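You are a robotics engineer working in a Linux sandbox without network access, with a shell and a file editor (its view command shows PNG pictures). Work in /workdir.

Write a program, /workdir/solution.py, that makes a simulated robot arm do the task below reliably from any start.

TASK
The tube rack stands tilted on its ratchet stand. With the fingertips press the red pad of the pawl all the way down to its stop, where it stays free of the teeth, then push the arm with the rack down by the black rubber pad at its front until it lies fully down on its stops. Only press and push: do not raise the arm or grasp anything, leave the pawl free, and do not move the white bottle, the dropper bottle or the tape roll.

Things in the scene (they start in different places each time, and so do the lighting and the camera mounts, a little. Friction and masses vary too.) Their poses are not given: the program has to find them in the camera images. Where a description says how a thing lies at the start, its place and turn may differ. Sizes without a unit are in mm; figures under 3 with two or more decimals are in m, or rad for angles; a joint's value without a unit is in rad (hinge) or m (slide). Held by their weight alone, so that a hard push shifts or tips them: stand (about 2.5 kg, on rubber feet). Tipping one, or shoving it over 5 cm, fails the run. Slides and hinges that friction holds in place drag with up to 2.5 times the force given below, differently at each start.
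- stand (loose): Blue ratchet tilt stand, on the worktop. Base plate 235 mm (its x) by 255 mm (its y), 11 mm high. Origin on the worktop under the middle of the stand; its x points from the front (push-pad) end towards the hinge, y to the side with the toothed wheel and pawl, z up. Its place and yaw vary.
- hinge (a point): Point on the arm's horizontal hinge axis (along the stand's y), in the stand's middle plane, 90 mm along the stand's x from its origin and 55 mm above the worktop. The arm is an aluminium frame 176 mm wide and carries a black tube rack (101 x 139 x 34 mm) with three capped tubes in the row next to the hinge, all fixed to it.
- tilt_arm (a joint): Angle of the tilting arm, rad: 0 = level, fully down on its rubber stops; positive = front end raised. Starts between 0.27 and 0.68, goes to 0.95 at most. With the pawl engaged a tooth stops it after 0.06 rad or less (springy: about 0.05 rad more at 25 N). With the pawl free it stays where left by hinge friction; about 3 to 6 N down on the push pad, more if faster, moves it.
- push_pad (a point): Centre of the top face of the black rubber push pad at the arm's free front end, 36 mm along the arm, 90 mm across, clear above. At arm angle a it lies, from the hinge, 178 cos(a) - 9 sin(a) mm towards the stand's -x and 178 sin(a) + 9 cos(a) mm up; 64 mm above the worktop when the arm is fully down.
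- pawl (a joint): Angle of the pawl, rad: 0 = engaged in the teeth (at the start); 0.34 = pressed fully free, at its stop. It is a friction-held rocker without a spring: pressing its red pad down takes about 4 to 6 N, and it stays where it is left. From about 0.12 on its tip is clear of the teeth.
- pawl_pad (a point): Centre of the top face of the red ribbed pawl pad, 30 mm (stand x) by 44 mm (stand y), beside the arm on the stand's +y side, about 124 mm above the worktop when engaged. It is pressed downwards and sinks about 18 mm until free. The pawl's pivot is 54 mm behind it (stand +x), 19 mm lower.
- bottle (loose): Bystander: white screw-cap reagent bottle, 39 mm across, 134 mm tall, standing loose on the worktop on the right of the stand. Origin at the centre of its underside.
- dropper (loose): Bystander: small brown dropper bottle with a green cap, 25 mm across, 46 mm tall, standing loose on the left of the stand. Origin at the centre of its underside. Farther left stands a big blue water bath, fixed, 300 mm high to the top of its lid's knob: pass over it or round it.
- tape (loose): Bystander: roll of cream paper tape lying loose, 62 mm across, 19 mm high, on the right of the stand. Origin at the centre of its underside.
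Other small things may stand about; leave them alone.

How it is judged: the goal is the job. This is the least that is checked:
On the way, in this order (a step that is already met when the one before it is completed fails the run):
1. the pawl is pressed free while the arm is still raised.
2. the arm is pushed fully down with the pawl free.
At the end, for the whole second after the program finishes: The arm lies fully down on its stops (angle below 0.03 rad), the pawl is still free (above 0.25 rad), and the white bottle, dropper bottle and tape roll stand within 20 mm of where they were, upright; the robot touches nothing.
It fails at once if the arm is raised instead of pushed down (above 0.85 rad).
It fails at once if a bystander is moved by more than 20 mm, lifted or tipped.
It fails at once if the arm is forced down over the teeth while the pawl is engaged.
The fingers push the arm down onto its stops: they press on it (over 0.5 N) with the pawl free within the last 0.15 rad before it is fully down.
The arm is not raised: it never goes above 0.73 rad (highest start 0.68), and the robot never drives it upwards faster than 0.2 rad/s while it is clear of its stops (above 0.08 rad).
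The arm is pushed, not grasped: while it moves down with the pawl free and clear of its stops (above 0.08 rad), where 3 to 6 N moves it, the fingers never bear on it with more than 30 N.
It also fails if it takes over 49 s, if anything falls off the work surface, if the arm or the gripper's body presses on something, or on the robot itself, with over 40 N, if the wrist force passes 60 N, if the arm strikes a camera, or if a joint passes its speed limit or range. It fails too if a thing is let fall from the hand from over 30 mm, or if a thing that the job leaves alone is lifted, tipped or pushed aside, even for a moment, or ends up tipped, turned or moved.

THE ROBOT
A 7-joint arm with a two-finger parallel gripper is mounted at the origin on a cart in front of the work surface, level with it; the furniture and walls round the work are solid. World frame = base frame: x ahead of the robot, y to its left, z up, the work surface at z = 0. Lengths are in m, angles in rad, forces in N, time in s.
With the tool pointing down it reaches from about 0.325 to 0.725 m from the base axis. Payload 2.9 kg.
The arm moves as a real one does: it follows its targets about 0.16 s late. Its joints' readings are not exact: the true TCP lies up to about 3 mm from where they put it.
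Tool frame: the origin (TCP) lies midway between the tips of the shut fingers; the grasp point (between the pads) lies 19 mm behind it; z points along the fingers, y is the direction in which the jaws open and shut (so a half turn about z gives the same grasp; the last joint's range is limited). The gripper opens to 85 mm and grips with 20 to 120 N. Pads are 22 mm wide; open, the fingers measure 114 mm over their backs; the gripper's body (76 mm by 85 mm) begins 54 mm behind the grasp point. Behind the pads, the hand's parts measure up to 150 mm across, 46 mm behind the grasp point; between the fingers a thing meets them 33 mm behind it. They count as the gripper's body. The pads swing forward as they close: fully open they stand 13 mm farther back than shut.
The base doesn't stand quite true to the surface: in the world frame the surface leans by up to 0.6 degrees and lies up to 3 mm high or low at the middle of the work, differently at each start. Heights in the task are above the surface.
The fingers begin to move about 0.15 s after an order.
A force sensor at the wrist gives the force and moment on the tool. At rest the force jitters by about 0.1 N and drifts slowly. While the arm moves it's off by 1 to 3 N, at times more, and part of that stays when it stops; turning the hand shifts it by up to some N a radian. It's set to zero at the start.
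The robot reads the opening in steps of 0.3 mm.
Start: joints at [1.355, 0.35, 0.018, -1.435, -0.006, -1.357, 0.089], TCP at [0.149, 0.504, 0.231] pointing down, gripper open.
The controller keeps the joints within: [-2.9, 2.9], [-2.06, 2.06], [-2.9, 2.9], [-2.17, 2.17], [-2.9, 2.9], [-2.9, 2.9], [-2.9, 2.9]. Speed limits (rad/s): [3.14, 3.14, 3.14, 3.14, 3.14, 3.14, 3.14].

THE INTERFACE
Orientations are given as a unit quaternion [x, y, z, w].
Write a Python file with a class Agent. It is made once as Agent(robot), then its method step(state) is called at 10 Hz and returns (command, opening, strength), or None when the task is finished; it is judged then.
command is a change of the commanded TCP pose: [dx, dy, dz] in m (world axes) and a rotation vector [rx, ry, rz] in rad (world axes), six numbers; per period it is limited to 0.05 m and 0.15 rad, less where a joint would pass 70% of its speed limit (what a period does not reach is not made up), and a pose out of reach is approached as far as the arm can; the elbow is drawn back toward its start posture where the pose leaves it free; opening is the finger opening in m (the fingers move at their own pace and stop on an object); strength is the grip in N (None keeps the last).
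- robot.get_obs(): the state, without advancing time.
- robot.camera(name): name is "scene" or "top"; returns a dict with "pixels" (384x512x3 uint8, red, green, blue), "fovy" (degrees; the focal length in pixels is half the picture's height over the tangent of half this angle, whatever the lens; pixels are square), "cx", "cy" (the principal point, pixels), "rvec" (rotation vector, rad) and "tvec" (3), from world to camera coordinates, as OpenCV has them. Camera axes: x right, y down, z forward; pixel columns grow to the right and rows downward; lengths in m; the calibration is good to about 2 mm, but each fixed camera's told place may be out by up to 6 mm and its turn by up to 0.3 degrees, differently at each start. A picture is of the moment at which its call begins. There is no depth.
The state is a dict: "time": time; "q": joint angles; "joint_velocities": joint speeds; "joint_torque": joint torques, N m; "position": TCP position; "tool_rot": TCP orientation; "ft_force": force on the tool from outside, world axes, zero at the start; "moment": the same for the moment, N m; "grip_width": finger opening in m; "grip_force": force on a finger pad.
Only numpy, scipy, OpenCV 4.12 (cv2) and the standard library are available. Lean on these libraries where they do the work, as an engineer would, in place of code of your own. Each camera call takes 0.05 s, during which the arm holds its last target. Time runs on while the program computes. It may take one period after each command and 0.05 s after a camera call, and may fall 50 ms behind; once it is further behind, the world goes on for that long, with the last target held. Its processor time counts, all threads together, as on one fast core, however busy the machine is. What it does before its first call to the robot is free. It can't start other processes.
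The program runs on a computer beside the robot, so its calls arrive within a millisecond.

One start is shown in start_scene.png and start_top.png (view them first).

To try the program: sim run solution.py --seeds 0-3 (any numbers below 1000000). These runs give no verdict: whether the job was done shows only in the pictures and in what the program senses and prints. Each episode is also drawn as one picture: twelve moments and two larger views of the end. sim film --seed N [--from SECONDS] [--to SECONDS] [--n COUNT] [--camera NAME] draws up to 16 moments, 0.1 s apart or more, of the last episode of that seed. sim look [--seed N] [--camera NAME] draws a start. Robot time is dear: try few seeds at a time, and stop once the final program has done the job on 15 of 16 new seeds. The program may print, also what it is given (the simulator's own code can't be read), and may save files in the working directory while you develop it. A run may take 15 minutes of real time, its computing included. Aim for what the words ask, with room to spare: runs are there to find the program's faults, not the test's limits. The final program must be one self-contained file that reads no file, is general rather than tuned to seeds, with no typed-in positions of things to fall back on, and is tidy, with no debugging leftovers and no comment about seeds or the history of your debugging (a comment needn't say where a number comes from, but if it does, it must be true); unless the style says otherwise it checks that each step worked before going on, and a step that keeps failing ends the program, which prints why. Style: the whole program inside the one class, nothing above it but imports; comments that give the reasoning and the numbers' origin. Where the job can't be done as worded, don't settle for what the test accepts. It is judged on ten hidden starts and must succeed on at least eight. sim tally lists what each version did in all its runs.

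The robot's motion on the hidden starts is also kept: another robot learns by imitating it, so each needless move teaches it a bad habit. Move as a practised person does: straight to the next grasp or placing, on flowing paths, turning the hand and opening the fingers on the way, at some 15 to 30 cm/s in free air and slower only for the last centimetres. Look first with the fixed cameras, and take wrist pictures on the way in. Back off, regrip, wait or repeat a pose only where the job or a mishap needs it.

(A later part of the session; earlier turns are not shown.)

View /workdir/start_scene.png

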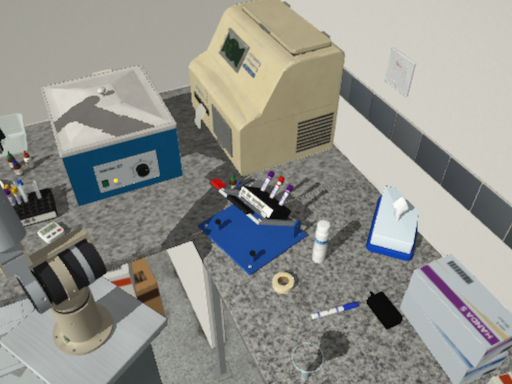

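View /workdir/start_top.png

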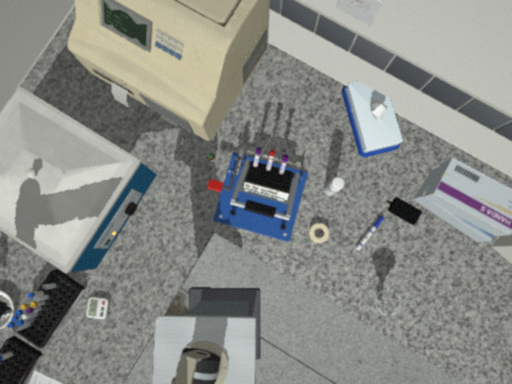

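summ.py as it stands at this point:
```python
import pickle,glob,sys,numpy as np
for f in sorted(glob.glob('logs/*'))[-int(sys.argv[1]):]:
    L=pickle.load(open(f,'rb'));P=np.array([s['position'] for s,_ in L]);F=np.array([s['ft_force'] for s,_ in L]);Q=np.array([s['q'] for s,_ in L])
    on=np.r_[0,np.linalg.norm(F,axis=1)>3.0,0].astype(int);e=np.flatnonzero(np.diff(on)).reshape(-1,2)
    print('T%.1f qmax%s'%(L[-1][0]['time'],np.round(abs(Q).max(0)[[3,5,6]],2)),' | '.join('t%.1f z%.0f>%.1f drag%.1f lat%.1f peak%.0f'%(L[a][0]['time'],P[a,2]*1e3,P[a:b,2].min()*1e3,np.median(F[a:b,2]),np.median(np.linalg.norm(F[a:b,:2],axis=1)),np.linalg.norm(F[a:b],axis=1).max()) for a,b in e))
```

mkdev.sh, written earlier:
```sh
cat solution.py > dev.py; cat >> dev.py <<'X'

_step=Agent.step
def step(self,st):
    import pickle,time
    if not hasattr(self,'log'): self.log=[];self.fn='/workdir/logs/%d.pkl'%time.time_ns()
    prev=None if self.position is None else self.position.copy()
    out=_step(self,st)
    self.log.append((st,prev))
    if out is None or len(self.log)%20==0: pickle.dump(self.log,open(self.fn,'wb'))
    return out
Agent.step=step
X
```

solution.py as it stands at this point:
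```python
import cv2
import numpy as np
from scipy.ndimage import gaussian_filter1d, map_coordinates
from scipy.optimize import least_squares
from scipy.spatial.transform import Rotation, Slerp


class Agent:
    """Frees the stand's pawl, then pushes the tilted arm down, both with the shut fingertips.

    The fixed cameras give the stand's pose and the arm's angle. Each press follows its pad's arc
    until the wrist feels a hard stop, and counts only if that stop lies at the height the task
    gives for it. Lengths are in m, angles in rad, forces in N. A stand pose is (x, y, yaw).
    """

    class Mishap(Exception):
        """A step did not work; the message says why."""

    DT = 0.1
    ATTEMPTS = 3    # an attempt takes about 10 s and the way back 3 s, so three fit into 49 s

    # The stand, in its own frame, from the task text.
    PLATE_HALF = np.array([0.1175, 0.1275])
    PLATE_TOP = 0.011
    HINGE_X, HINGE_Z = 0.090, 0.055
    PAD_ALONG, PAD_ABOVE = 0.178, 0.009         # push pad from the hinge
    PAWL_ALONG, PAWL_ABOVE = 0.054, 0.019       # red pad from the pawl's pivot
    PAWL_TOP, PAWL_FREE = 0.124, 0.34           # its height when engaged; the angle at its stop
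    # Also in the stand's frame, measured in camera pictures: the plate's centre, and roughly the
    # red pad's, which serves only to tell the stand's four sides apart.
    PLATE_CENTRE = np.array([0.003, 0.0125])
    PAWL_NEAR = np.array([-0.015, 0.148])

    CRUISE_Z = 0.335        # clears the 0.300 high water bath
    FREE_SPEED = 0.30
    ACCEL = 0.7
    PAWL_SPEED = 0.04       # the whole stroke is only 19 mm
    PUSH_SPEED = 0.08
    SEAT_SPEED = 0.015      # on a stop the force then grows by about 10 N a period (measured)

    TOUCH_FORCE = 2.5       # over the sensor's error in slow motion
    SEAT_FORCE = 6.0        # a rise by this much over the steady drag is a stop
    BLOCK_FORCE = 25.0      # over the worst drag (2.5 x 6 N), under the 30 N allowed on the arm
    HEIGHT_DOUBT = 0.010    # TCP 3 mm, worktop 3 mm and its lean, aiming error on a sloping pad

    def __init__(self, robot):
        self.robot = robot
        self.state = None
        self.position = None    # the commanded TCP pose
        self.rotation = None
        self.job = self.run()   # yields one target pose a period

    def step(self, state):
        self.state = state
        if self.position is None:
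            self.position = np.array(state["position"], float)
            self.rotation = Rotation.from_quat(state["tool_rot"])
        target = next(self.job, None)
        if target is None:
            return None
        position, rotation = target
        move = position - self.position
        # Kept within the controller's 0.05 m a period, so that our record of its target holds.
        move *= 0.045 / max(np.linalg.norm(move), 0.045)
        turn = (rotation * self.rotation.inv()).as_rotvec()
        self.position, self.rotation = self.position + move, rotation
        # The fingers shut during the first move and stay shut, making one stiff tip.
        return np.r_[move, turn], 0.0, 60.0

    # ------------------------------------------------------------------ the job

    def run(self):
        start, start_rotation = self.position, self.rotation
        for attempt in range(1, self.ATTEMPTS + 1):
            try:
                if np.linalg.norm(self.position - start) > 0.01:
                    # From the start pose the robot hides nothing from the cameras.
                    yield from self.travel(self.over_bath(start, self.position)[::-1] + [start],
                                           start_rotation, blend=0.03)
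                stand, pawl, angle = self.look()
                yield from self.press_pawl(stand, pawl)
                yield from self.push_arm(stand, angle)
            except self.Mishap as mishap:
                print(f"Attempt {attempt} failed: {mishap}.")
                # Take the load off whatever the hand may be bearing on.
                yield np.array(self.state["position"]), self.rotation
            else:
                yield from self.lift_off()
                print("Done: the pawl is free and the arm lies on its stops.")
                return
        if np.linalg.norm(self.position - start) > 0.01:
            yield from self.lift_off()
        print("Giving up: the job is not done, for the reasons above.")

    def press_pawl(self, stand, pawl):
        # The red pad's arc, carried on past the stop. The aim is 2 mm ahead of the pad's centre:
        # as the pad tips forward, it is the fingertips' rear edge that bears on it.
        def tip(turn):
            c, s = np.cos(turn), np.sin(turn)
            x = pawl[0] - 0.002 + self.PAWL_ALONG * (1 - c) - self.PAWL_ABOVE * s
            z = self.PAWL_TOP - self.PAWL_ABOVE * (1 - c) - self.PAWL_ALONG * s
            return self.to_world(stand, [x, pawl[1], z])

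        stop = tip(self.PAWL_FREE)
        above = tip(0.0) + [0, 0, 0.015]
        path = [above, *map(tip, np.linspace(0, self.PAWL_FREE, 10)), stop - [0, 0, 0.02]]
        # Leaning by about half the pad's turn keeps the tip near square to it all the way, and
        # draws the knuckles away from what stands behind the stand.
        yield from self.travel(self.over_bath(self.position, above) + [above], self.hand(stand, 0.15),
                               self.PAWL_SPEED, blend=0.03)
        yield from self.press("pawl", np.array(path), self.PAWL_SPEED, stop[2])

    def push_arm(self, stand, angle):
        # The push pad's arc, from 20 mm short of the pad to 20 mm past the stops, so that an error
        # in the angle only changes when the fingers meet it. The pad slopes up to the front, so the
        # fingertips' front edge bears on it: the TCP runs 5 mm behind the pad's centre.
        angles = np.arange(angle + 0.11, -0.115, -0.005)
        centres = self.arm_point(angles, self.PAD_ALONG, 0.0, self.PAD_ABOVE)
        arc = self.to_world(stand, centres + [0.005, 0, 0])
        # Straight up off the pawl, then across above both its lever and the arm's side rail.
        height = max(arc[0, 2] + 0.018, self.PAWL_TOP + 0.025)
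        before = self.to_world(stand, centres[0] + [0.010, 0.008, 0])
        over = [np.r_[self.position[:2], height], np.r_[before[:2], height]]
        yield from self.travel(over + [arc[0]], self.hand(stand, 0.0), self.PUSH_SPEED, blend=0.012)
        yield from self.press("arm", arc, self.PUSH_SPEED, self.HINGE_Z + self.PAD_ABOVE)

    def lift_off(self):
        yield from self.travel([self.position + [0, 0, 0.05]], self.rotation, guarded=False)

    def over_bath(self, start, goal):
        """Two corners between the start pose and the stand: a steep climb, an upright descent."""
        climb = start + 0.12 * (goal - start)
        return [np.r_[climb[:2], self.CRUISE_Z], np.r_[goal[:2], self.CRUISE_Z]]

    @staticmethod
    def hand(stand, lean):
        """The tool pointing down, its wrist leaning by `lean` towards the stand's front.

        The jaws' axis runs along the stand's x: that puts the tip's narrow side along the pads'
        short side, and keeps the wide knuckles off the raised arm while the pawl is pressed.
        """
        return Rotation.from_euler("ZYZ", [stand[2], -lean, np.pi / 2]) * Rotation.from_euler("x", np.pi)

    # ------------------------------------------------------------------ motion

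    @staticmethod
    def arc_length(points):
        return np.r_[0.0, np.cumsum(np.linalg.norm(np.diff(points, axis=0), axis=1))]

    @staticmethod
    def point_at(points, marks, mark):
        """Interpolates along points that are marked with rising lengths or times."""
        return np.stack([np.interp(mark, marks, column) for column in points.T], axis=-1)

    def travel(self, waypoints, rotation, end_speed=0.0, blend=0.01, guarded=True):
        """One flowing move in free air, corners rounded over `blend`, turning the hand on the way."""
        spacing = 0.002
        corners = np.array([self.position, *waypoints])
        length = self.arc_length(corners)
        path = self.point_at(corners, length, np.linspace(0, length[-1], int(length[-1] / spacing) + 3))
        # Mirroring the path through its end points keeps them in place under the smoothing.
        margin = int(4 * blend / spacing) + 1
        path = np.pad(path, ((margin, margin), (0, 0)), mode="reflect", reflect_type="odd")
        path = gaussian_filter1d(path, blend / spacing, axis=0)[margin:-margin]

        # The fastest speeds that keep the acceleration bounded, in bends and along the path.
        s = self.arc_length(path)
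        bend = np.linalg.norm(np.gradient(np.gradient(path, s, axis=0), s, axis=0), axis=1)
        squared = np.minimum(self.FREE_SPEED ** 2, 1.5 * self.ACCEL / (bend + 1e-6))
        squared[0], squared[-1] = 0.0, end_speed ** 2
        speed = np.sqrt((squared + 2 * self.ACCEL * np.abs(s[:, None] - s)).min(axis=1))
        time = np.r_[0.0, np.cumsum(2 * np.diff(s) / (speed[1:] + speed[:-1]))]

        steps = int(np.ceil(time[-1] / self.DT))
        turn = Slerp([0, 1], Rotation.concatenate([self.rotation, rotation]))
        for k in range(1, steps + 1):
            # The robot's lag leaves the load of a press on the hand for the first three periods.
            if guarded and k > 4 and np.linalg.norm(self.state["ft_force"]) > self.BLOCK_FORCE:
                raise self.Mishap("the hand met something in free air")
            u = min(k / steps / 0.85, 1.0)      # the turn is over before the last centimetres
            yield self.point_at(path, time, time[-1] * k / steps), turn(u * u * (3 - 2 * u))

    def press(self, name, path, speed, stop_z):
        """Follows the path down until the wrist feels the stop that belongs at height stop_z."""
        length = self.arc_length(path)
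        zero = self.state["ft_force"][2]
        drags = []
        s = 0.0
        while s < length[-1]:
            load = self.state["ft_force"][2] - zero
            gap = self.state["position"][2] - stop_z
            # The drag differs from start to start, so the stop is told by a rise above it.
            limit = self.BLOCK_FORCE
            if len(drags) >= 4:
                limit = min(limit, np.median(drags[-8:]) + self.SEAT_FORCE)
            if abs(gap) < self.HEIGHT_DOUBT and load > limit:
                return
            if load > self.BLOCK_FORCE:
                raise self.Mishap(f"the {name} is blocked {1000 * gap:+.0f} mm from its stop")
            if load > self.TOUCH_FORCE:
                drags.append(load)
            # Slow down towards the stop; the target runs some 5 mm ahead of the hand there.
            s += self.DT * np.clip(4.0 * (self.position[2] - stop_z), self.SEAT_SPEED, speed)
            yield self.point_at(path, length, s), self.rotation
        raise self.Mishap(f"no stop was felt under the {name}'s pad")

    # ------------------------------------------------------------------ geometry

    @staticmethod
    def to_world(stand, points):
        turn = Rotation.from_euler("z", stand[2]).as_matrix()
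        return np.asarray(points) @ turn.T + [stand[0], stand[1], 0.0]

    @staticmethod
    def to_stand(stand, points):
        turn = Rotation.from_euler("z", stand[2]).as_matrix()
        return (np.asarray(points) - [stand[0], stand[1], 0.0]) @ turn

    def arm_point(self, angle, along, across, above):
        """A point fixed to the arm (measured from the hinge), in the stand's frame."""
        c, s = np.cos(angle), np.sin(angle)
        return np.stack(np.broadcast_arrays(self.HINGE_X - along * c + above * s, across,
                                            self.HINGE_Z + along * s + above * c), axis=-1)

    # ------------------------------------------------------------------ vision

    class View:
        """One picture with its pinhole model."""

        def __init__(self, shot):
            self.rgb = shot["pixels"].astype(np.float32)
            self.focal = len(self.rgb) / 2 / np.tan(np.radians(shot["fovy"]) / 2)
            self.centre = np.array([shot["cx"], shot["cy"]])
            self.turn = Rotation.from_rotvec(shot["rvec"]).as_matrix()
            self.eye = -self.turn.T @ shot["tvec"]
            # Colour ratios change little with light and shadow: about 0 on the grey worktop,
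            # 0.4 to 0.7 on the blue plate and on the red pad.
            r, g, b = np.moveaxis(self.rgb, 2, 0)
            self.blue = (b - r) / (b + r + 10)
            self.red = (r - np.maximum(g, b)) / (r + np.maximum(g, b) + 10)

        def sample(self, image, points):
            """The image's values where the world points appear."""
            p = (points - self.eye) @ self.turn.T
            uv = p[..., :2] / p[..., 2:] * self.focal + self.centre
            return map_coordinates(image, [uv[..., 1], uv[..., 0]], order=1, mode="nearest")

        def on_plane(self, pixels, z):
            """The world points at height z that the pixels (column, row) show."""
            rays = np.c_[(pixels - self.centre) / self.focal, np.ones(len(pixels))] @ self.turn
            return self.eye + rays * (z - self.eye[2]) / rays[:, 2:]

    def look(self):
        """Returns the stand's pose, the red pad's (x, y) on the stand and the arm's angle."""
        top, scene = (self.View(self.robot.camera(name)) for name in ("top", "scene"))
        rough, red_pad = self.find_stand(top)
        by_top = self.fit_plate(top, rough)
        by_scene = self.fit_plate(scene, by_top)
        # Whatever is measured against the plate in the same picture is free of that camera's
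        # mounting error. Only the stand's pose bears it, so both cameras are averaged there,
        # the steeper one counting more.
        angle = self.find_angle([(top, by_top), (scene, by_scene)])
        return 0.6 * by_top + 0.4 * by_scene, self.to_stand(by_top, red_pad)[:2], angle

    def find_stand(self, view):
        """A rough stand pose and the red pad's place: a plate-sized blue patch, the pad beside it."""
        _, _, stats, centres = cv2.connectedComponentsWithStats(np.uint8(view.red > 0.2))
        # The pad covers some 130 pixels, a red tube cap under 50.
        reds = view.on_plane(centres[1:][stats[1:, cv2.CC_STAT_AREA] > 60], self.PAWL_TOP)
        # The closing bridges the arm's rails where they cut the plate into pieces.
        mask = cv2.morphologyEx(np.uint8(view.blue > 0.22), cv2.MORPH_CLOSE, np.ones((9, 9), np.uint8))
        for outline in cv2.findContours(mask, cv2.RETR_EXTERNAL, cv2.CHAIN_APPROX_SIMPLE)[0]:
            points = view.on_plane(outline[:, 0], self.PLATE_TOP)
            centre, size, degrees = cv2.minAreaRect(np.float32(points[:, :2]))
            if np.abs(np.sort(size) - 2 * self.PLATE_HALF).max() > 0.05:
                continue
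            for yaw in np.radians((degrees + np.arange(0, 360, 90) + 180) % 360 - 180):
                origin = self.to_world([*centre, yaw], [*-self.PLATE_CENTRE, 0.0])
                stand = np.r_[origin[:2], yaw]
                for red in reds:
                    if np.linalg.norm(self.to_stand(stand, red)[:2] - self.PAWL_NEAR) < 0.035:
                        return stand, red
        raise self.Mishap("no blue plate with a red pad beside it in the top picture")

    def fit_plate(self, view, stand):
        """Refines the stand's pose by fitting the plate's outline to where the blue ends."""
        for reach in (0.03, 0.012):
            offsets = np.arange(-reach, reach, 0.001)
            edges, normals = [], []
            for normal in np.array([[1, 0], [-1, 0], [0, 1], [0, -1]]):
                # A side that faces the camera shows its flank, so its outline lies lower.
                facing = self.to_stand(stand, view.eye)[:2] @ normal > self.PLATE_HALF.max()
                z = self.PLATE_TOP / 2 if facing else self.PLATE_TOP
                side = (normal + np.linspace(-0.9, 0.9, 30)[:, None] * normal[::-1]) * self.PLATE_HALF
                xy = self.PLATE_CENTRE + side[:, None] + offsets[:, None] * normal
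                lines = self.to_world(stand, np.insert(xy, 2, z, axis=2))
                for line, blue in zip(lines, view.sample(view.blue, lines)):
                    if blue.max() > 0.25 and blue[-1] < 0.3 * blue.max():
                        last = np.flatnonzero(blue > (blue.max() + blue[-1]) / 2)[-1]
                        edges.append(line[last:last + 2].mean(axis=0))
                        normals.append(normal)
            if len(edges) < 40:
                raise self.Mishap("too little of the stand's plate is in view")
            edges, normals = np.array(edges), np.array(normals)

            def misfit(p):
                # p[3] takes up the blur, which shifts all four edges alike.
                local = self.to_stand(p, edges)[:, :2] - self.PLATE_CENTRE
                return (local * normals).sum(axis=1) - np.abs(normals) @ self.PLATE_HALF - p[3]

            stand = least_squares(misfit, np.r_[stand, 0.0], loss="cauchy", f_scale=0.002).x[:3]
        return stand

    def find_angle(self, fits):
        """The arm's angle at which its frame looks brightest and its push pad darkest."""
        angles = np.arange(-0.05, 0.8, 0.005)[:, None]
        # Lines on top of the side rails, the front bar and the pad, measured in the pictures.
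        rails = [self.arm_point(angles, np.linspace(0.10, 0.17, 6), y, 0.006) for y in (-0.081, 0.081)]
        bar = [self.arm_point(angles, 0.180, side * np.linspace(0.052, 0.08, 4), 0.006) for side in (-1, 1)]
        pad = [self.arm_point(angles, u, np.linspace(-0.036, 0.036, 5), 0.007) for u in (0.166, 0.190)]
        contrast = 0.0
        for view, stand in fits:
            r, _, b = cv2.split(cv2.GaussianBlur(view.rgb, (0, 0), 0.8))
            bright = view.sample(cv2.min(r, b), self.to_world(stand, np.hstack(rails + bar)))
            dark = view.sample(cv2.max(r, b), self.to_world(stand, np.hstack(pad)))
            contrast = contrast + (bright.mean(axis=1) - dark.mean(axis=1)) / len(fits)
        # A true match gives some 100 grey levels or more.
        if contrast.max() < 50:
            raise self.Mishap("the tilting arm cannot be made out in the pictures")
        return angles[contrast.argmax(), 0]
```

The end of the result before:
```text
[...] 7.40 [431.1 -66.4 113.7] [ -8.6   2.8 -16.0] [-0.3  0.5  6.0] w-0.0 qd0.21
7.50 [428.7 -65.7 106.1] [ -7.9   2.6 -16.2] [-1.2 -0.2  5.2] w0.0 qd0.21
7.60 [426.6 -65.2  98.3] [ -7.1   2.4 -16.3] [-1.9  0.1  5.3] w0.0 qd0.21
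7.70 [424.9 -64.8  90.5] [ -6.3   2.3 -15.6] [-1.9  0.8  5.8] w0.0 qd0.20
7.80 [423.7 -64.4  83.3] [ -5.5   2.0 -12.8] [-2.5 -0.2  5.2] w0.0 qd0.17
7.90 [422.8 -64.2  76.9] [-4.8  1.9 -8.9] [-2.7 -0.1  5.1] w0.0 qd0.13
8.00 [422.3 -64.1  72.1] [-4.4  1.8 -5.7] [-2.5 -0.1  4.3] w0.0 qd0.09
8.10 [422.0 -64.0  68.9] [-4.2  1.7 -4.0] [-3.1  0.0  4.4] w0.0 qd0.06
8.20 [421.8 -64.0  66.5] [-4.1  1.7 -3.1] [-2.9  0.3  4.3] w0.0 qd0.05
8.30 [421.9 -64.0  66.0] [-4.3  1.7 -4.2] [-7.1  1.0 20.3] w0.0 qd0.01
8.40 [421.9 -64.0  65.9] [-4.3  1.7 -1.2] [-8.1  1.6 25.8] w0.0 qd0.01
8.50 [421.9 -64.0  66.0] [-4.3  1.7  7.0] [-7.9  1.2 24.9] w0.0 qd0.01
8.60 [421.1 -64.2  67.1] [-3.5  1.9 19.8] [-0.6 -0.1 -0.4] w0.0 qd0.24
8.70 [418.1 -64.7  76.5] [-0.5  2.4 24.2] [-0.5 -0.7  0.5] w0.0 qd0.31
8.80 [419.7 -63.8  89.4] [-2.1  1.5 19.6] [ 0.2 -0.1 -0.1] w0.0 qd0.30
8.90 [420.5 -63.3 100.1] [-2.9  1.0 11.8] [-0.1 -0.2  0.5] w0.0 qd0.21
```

```bash
cd /workdir; python3 - <<'E'
import pickle,glob,numpy as np
np.set_printoptions(precision=1,suppress=True)
for f in sorted(glob.glob('logs/*')):
    L=pickle.load(open(f,'rb'));F=np.array([s['ft_force'][2] for s,_ in L]);k=np.flatnonzero(F>12)[0]-2
    print('start reading - stated start',(L[0][0]['position']-[.149,.504,.231])*1e3,' record - reading in slow press',(L[k][1]-L[k][0]['position'])*1e3)
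E
```

```text
start reading - stated start [-1.6 -2.1 -2.5]  record - reading in slow press [ 1.5 -1.1 -4.8]
start reading - stated start [-1.6 -2.1 -2.5]  record - reading in slow press [-1.3 -1.7 -5.1]
start reading - stated start [-5.2 -1.3 -5.2]  record - reading in slow press [-4.1 -1.1 -7.5]
start reading - stated start [-4.7  1.3 -0. ]  record - reading in slow press [-4.4  1.1 -4.4]
```

```bash
cd /workdir; python3 - <<'E'
s=open('solution.py').read()
def rep(a,b):
    global s
    assert a in s,a
    s=s.replace(a,b)
rep('''    CRUISE_Z = 0.335 ''','''    # The TCP's start, from the task text. Commands add to this target, not to the first reading,
    # which lies up to about 5 mm off it on each axis.
    START = np.array([0.149, 0.504, 0.231])
    CRUISE_Z = 0.335 ''')
rep('''        self.position = None    # the commanded TCP pose
''','''        self.position = self.START      # the commanded TCP pose
''')
rep("self.job = self.run()   # yields","self.job = self.run()           # yields")
rep('''        if self.position is None:
            self.position = np.array(state["position"], float)
''','''        if self.rotation is None:
''')
rep('''            if abs(gap) < self.HEIGHT_DOUBT and load > limit:
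''','''            if abs(gap) < self.HEIGHT_DOUBT and load > limit:
                print(f"The {name} is on its stop ({1000 * gap:+.0f} mm from the expected height).")
''')
rep('''            # Slow down towards the stop; the target runs some 5 mm ahead of the hand there.
            s += self.DT * np.clip(4.0 * (self.position[2] - stop_z), self.SEAT_SPEED, speed)
''','''            # Slow down over the last 2 cm, so as to meet the stop at a crawl.
            s += self.DT * np.clip(4.0 * (self.position[2] - stop_z - 0.002), self.SEAT_SPEED, speed)
''')
open('solution.py','w').write(s)
E
sh mkdev.sh; cp dev.py fault.py; cat >> fault.py <<'E'
_look=Agent.look
def look(self):
    s,p,a=_look(self);print(self.state['time'],s,p,a)
    self.n=getattr(self,'n',0)+1
    return s,p+([0,.05] if self.n==1 else 0),a
Agent.look=look
E
sim run fault.py --seeds 2; python3 summ.py 1
```

```text
seed 2: ran (20.1 s)
  peaks (forces smoothed over 0.04 s; joint_speed as a share of its limit): {'wrist_N': 24.09, 'joint_speed': 0.3}
  printed:
    0.0 [ 0.52500139 -0.18024449  0.05038564] [-0.01476841  0.14889094] 0.4949999999999997
    Attempt 1 failed: no stop was felt under the pawl's pad.
    9.5 [ 0.52506162 -0.18019237  0.0505679 ] [-0.01486748  0.14881061] 0.4899999999999997
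    The pawl is on its stop (-3 mm from the expected height).
    The arm is on its stop (-3 mm from the expected height).
    Done: the pawl is free and the arm lies on its stops.
seed 2 drawn, picture: /workdir/pics/film_13_2.png
1 run
T18.8 qmax[1.85 1.57 1.98] t13.6 z123>102.0 drag6.4 lat2.7 peak23 | t16.4 z147>61.1 drag5.1 lat1.0 peak24
```

```bash
cd /workdir; sim run solution.py --seeds 200-207
```

```text
seed 200: ran (10.5 s)
  peaks (forces smoothed over 0.04 s; joint_speed as a share of its limit): {'wrist_N': 22.04, 'joint_speed': 0.23}
  printed:
    The pawl is on its stop (-1 mm from the expected height).
    The arm is on its stop (-0 mm from the expected height).
    Done: the pawl is free and the arm lies on its stops.
seed 201: ran (10.4 s)
  peaks (forces smoothed over 0.04 s; joint_speed as a share of its limit): {'wrist_N': 25.01, 'joint_speed': 0.29}
  printed:
    The pawl is on its stop (-5 mm from the expected height).
    The arm is on its stop (-4 mm from the expected height).
    Done: the pawl is free and the arm lies on its stops.
seed 202: ran (10.6 s)
  peaks (forces smoothed over 0.04 s; joint_speed as a share of its limit): {'wrist_N': 21.02, 'joint_speed': 0.28}
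  printed:
    The pawl is on its stop (-5 mm from the expected height).
    The arm is on its stop (-4 mm from the expected height).
    Done: the pawl is free and the arm lies on its stops.
seed 203: ran (10.2 s)
  peaks (forces smoothed over 0.04 s; joint_speed as a share of its limit): {'wrist_N': 22.9, 'joint_speed': 0.25}
  printed:
    The pawl is on its stop (-2 mm from the expected height).
    The arm is on its stop (+0 mm from the expected height).
    Done: the pawl is free and the arm lies on its stops.
seed 204: ran (9.9 s)
  peaks (forces smoothed over 0.04 s; joint_speed as a share of its limit): {'wrist_N': 26.46, 'joint_speed': 0.24}
  printed:
    The pawl is on its stop (+0 mm from the expected height).
    The arm is on its stop (+0 mm from the expected height).
    Done: the pawl is free and the arm lies on its stops.
seed 205: ran (9.8 s)
  peaks (forces smoothed over 0.04 s; joint_speed as a share of its limit): {'wrist_N': 24.46, 'joint_speed': 0.28}
  printed:
    The pawl is on its stop (-2 mm from the expected height).
    The arm is on its stop (-1 mm from the expected height).
    Done: the pawl is free and the arm lies on its stops.
seed 206: ran (11.5 s)
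  peaks (forces smoothed over 0.04 s; joint_speed as a share of its limit): {'wrist_N': 28.19, 'joint_speed': 0.3}
  printed:
    The pawl is on its stop (-6 mm from the expected height).
    The arm is on its stop (-4 mm from the expected height).
    Done: the pawl is free and the arm lies on its stops.
seed 207: ran (9.7 s)
  peaks (forces smoothed over 0.04 s; joint_speed as a share of its limit): {'wrist_N': 20.96, 'joint_speed': 0.22}
  printed:
    The pawl is on its stop (-1 mm from the expected height).
    The arm is on its stop (+1 mm from the expected height).
    Done: the pawl is free and the arm lies on its stops.
seed 200 drawn, picture: /workdir/pics/film_21_200.png
seed 201 drawn, picture: /workdir/pics/film_21_201.png
seed 202 drawn, picture: /workdir/pics/film_21_202.png
seed 203 drawn, picture: /workdir/pics/film_21_203.png
seed 204 drawn, picture: /workdir/pics/film_21_204.png
seed 205 drawn, picture: /workdir/pics/film_21_205.png
seed 206 drawn, picture: /workdir/pics/film_21_206.png
seed 207 drawn, picture: /workdir/pics/film_21_207.png
8 run
```

```bash
cd /workdir; sim run solution.py --seeds 208-215 | grep -v drawn; python3 - <<'E'
import cv2,glob,numpy as np
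T=[]
for s in range(200,216):
    im=cv2.imread(glob.glob(f'pics/film_*_{s}.png')[0])
    a=cv2.resize(im[75:165,85:205],(240,180),interpolation=cv2.INTER_CUBIC)
    b=im[825:1005,770:1010]
    t=np.hstack([a,b]);cv2.putText(t,str(s),(3,15),0,.5,(0,255,255));T.append(t)
cv2.imwrite('pics/end.png',np.vstack([np.hstack(T[k:k+4]) for k in range(0,16,4)]))
E
sim tally
```

View /workdir/pics/end.png

```text
seed 208: ran (10.8 s)
  peaks (forces smoothed over 0.04 s; joint_speed as a share of its limit): {'wrist_N': 25.34, 'joint_speed': 0.26}
  printed:
    The pawl is on its stop (-1 mm from the expected height).
    The arm is on its stop (-1 mm from the expected height).
    Done: the pawl is free and the arm lies on its stops.
seed 209: ran (10.1 s)
  peaks (forces smoothed over 0.04 s; joint_speed as a share of its limit): {'wrist_N': 26.93, 'joint_speed': 0.24}
  printed:
    The pawl is on its stop (-2 mm from the expected height).
    The arm is on its stop (+1 mm from the expected height).
    Done: the pawl is free and the arm lies on its stops.
seed 210: ran (10.2 s)
  peaks (forces smoothed over 0.04 s; joint_speed as a share of its limit): {'wrist_N': 22.7, 'joint_speed': 0.28}
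  printed:
    The pawl is on its stop (-5 mm from the expected height).
    The arm is on its stop (-2 mm from the expected height).
    Done: the pawl is free and the arm lies on its stops.
seed 211: ran (10.4 s)
  peaks (forces smoothed over 0.04 s; joint_speed as a share of its limit): {'wrist_N': 30.4, 'joint_speed': 0.36}
  printed:
    The pawl is on its stop (-5 mm from the expected height).
    The arm is on its stop (-3 mm from the expected height).
    Done: the pawl is free and the arm lies on its stops.
seed 212: ran (10.0 s)
  peaks (forces smoothed over 0.04 s; joint_speed as a share of its limit): {'wrist_N': 25.87, 'joint_speed': 0.31}
  printed:
    The pawl is on its stop (-1 mm from the expected height).
    The arm is on its stop (+1 mm from the expected height).
    Done: the pawl is free and the arm lies on its stops.
seed 213: ran (9.9 s)
  peaks (forces smoothed over 0.04 s; joint_speed as a share of its limit): {'wrist_N': 23.01, 'joint_speed': 0.37}
  printed:
    The pawl is on its stop (-2 mm from the expected height).
    The arm is on its stop (-1 mm from the expected height).
    Done: the pawl is free and the arm lies on its stops.
seed 214: ran (10.1 s)
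  peaks (forces smoothed over 0.04 s; joint_speed as a share of its limit): {'wrist_N': 27.45, 'joint_speed': 0.29}
  printed:
    The pawl is on its stop (-1 mm from the expected height).
    The arm is on its stop (-1 mm from the expected height).
    Done: the pawl is free and the arm lies on its stops.
seed 215: ran (10.4 s)
  peaks (forces smoothed over 0.04 s; joint_speed as a share of its limit): {'wrist_N': 22.23, 'joint_speed': 0.36}
  printed:
    The pawl is on its stop (-2 mm from the expected height).
    The arm is on its stop (-2 mm from the expected height).
    Done: the pawl is free and the arm lies on its stops.
8 run
version 1, grab.py: 8 runs, on seeds 0-7; peak wrist force 1 N, highest fall 0 mm, largest shift of a thing to be left alone 7 mm
version 2, dev.py: 2 runs, on seeds 0,5; peak wrist force 36 N, highest fall 0 mm, largest shift of a thing to be left alone 1 mm
version 3, dev.py: 2 runs, on seeds 4,6; peak wrist force 27 N, highest fall 0 mm, largest shift of a thing to be left alone 1 mm
version 4, fault.py: 1 runs, on seeds 2; peak wrist force 24 N, highest fall 0 mm, largest shift of a thing to be left alone 0 mm
version 5, solution.py as it stands: 16 runs, on seeds 200-215; peak wrist force 30 N, highest fall 0 mm, largest shift of a thing to be left alone 9 mm
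```

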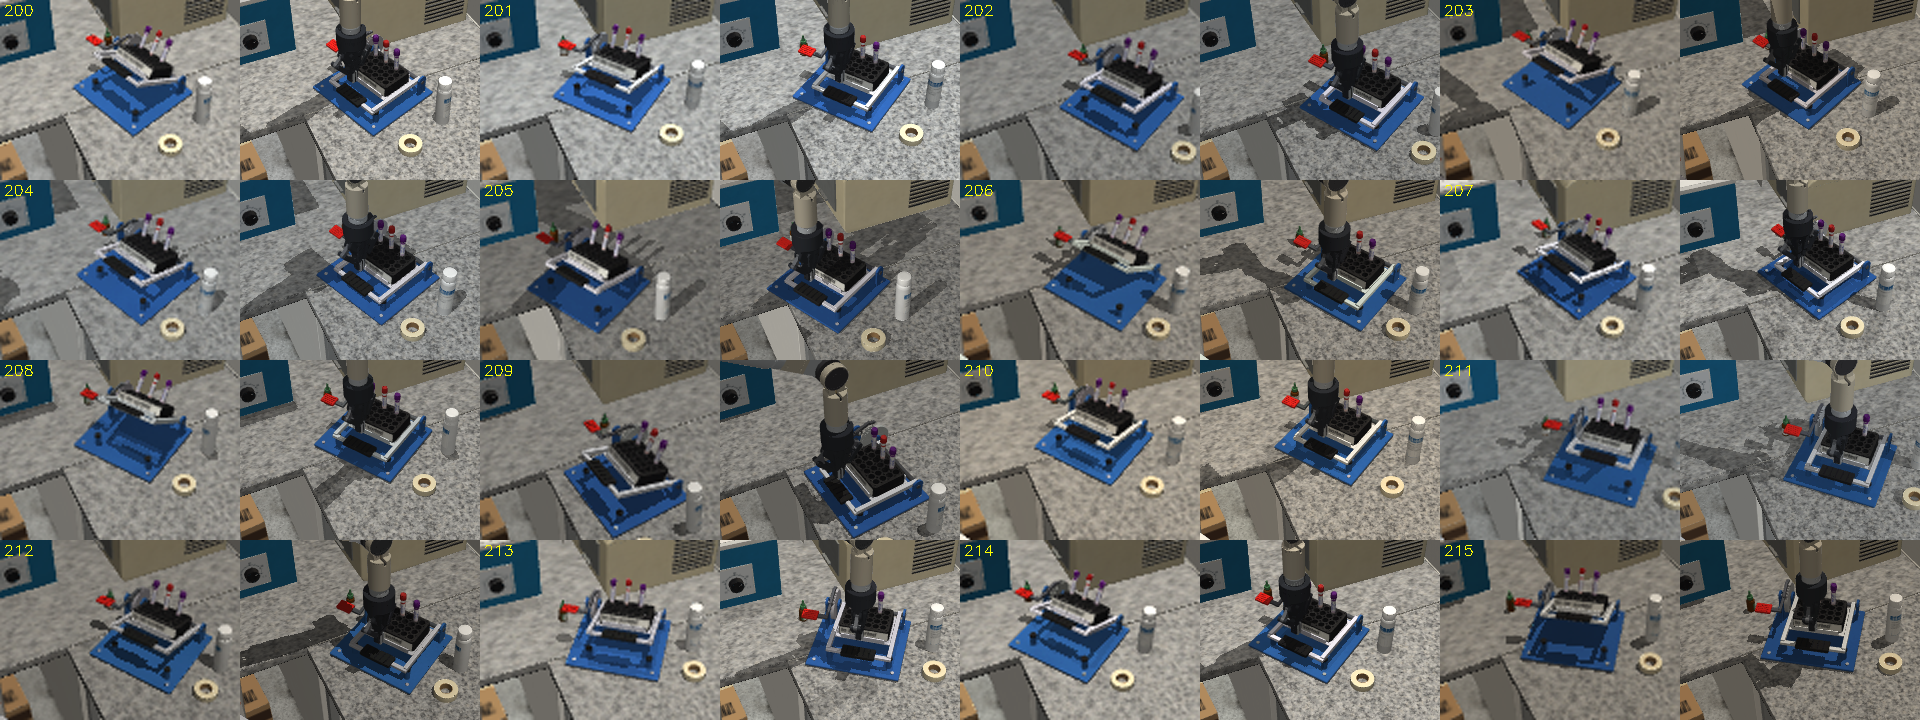

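```bash
cd /workdir; python3 - <<'E'
import cv2,glob,numpy as np
T=[]
for s in range(200,216):
    im=cv2.imread(glob.glob(f'pics/film_*_{s}.png')[0]).astype(int)
    a=im[:225,:300];b=im[:225,300:600];c=im[450:675,900:1200]
    d=np.stack([abs(a-b).max(2),abs(b-c).max(2),abs(a-b).max(2)],-1)*4
    t=cv2.resize(np.clip(d+a//4,0,255).astype('u1'),None,fx=1.6,fy=1.6);cv2.putText(t,str(s),(300,15),0,.5,(0,255,255));T.append(t)
cv2.imwrite('pics/diff.png',np.vstack([np.hstack(T[k:k+4]) for k in range(0,16,4)]))
E
```

View /workdir/pics/diff.png

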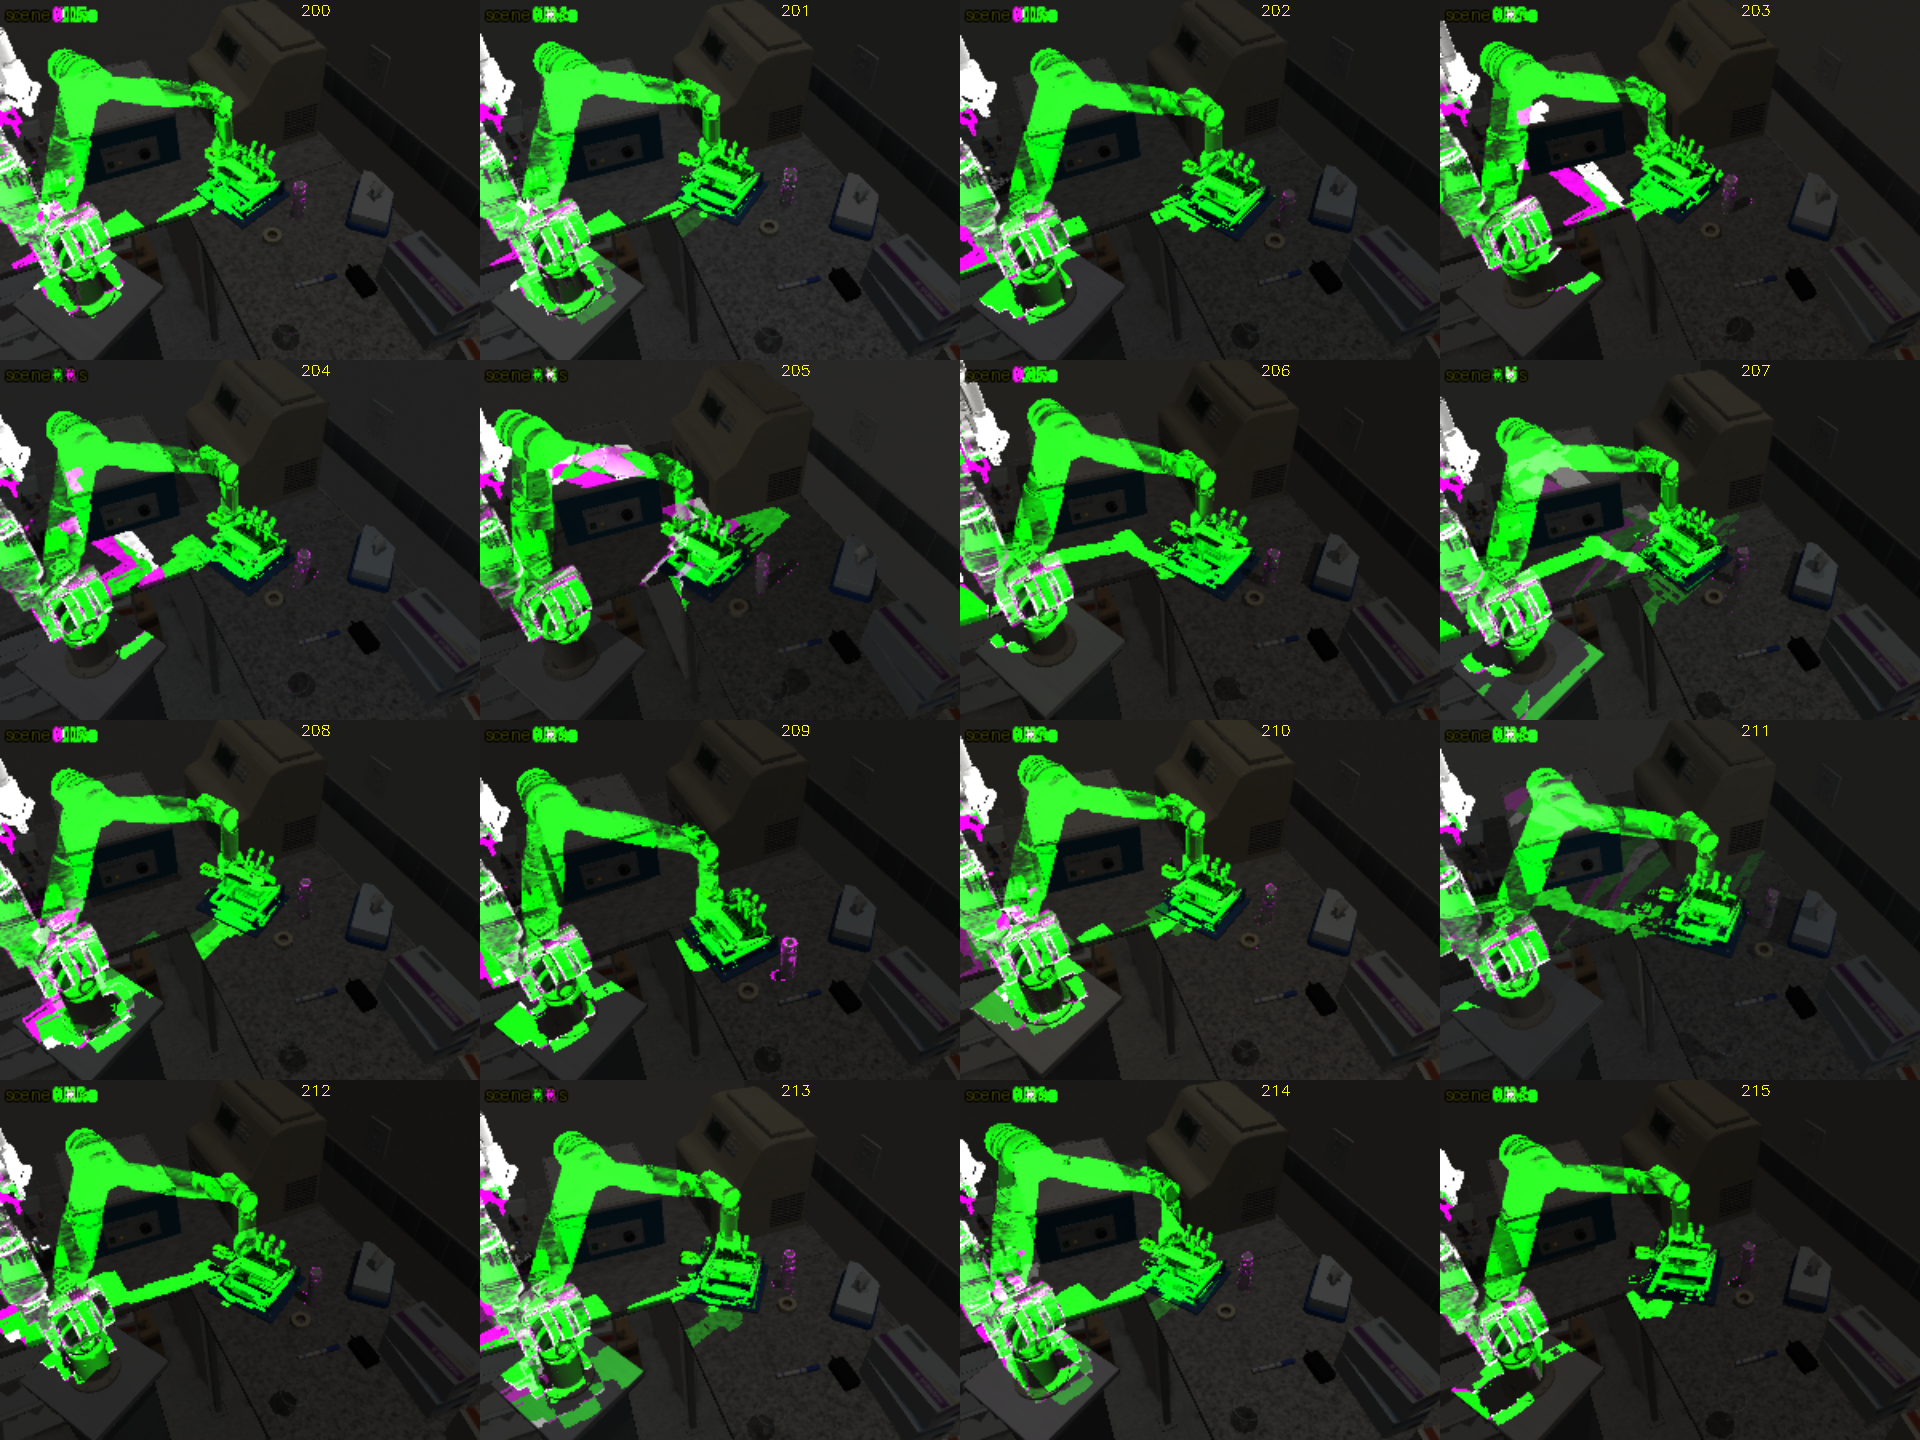

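```bash
cd /workdir; for s in $(seq 200 215); do echo $s $(sim film --seed $s --from 0 --to 12 --n 12 --camera top | tail -1); done > films.txt; head -3 films.txt; python3 - <<'E'
import cv2,numpy as np
T=[]
for l in open('films.txt'):
    s=l.split()[0];im=cv2.imread(l.split()[-1]).astype(int)
    w=im.shape[1]//4;h=w*3//4
    if s=='200':print(im.shape)
    a=im[:h,:w];b=im[:h,w:2*w];c=im[2*h:3*h,3*w:]
    d=np.stack([abs(a-b).max(2),abs(b-c).max(2),abs(a-b).max(2)],-1)*4
    t=np.clip(d+a//2,0,255).astype('u1')[int(.28*h):int(.72*h),int(.28*w):int(.72*w)]
    t=cv2.resize(t,(480,360));cv2.putText(t,s,(300,15),0,.5,(0,255,255));T.append(t)
cv2.imwrite('pics/diff.png',np.vstack([np.hstack(T[k:k+4]) for k in range(0,16,4)]))
E
```

View /workdir/pics/diff.png

```bash
cd /workdir; sed -n 1,125p solution.py
```

```text
200 picture: /workdir/pics/part_0_200.png
201 picture: /workdir/pics/part_1_201.png
202 picture: /workdir/pics/part_2_202.png
(675, 1200, 3)
```

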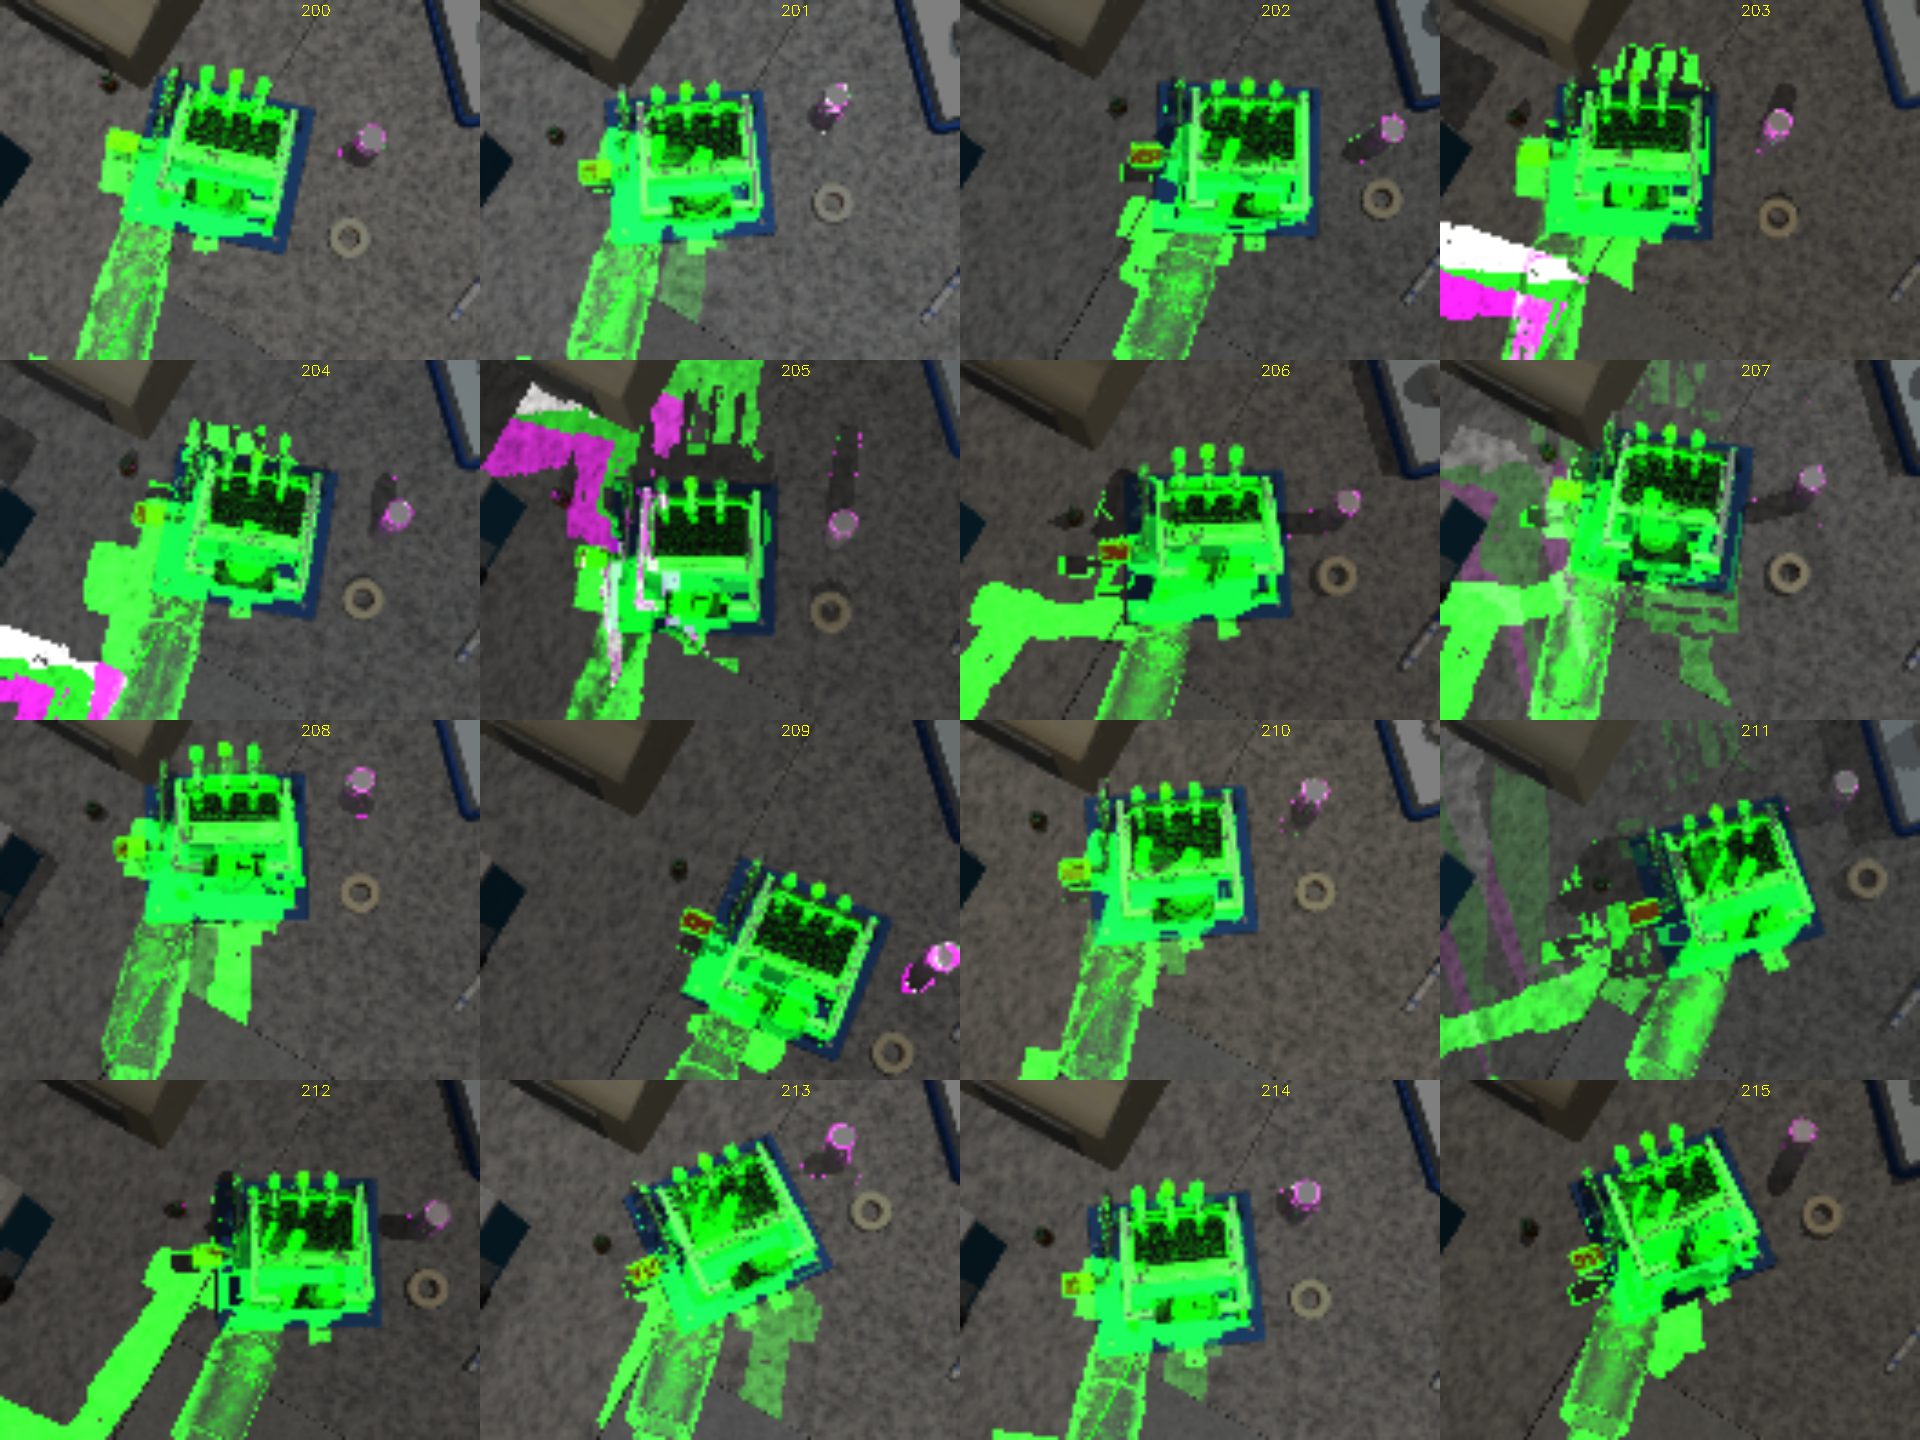

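```text
import cv2
import numpy as np
from scipy.ndimage import gaussian_filter1d, map_coordinates
from scipy.optimize import least_squares
from scipy.spatial.transform import Rotation, Slerp


class Agent:
    """Frees the stand's pawl, then pushes the tilted arm down, both with the shut fingertips.

    The fixed cameras give the stand's pose and the arm's angle. Each press follows its pad's arc
    until the wrist feels a hard stop, and counts only if that stop lies at the height the task
    gives for it. Lengths are in m, angles in rad, forces in N. A stand pose is (x, y, yaw).
    """

    class Mishap(Exception):
        """A step did not work; the message says why."""

    DT = 0.1
    ATTEMPTS = 3    # an attempt takes about 10 s and the way back 3 s, so three fit into 49 s

    # The stand, in its own frame, from the task text.
    PLATE_HALF = np.array([0.1175, 0.1275])
    PLATE_TOP = 0.011
    HINGE_X, HINGE_Z = 0.090, 0.055
    PAD_ALONG, PAD_ABOVE = 0.178, 0.009         # push pad from the hinge
    PAWL_ALONG, PAWL_ABOVE = 0.054, 0.019       # red pad from the pawl's pivot
    PAWL_TOP, PAWL_FREE = 0.124, 0.34           # its height when engaged; the angle at its stop
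    # Also in the stand's frame, measured in camera pictures: the plate's centre, and roughly the
    # red pad's, which serves only to tell the stand's four sides apart.
    PLATE_CENTRE = np.array([0.003, 0.0125])
    PAWL_NEAR = np.array([-0.015, 0.148])

    # The TCP's start, from the task text. Commands add to this target, not to the first reading,
    # which lies up to about 5 mm off it on each axis.
    START = np.array([0.149, 0.504, 0.231])
    CRUISE_Z = 0.335        # clears the 0.300 high water bath
    FREE_SPEED = 0.30
    ACCEL = 0.7
    PAWL_SPEED = 0.04       # the whole stroke is only 19 mm
    PUSH_SPEED = 0.08
    SEAT_SPEED = 0.015      # on a stop the force then grows by about 10 N a period (measured)

    TOUCH_FORCE = 2.5       # over the sensor's error in slow motion
    SEAT_FORCE = 6.0        # a rise by this much over the steady drag is a stop
    BLOCK_FORCE = 25.0      # over the worst drag (2.5 x 6 N), under the 30 N allowed on the arm
    HEIGHT_DOUBT = 0.010    # TCP 3 mm, worktop 3 mm and its lean, aiming error on a sloping pad

    def __init__(self, robot):
        self.robot = robot
        self.state = None
        self.position = self.START      # the commanded TCP pose
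        self.rotation = None
        self.job = self.run()           # yields one target pose a period

    def step(self, state):
        self.state = state
        if self.rotation is None:
            self.rotation = Rotation.from_quat(state["tool_rot"])
        target = next(self.job, None)
        if target is None:
            return None
        position, rotation = target
        move = position - self.position
        # Kept within the controller's 0.05 m a period, so that our record of its target holds.
        move *= 0.045 / max(np.linalg.norm(move), 0.045)
        turn = (rotation * self.rotation.inv()).as_rotvec()
        self.position, self.rotation = self.position + move, rotation
        # The fingers shut during the first move and stay shut, making one stiff tip.
        return np.r_[move, turn], 0.0, 60.0

    # ------------------------------------------------------------------ the job

    def run(self):
        start, start_rotation = self.position, self.rotation
        for attempt in range(1, self.ATTEMPTS + 1):
            try:
                if np.linalg.norm(self.position - start) > 0.01:
                    # From the start pose the robot hides nothing from the cameras.
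                    yield from self.travel(self.over_bath(start, self.position)[::-1] + [start],
                                           start_rotation, blend=0.03)
                stand, pawl, angle = self.look()
                yield from self.press_pawl(stand, pawl)
                yield from self.push_arm(stand, angle)
            except self.Mishap as mishap:
                print(f"Attempt {attempt} failed: {mishap}.")
                # Take the load off whatever the hand may be bearing on.
                yield np.array(self.state["position"]), self.rotation
            else:
                yield from self.lift_off()
                print("Done: the pawl is free and the arm lies on its stops.")
                return
        if np.linalg.norm(self.position - start) > 0.01:
            yield from self.lift_off()
        print("Giving up: the job is not done, for the reasons above.")

    def press_pawl(self, stand, pawl):
        # The red pad's arc, carried on past the stop. The aim is 2 mm ahead of the pad's centre:
        # as the pad tips forward, it is the fingertips' rear edge that bears on it.
        def tip(turn):
            c, s = np.cos(turn), np.sin(turn)
            x = pawl[0] - 0.002 + self.PAWL_ALONG * (1 - c) - self.PAWL_ABOVE * s
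            z = self.PAWL_TOP - self.PAWL_ABOVE * (1 - c) - self.PAWL_ALONG * s
            return self.to_world(stand, [x, pawl[1], z])

        stop = tip(self.PAWL_FREE)
        above = tip(0.0) + [0, 0, 0.015]
        path = [above, *map(tip, np.linspace(0, self.PAWL_FREE, 10)), stop - [0, 0, 0.02]]
        # Leaning by about half the pad's turn keeps the tip near square to it all the way, and
        # draws the knuckles away from what stands behind the stand.
        yield from self.travel(self.over_bath(self.position, above) + [above], self.hand(stand, 0.15),
                               self.PAWL_SPEED, blend=0.03)
        yield from self.press("pawl", np.array(path), self.PAWL_SPEED, stop[2])

    def push_arm(self, stand, angle):
        # The push pad's arc, from 20 mm short of the pad to 20 mm past the stops, so that an error
        # in the angle only changes when the fingers meet it. The pad slopes up to the front, so the
        # fingertips' front edge bears on it: the TCP runs 5 mm behind the pad's centre.
        angles = np.arange(angle + 0.11, -0.115, -0.005)
        centres = self.arm_point(angles, self.PAD_ALONG, 0.0, self.PAD_ABOVE)
        arc = self.to_world(stand, centres + [0.005, 0, 0])
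        # Straight up off the pawl, then across above both its lever and the arm's side rail.
        height = max(arc[0, 2] + 0.018, self.PAWL_TOP + 0.025)
        before = self.to_world(stand, centres[0] + [0.010, 0.008, 0])
        over = [np.r_[self.position[:2], height], np.r_[before[:2], height]]
```

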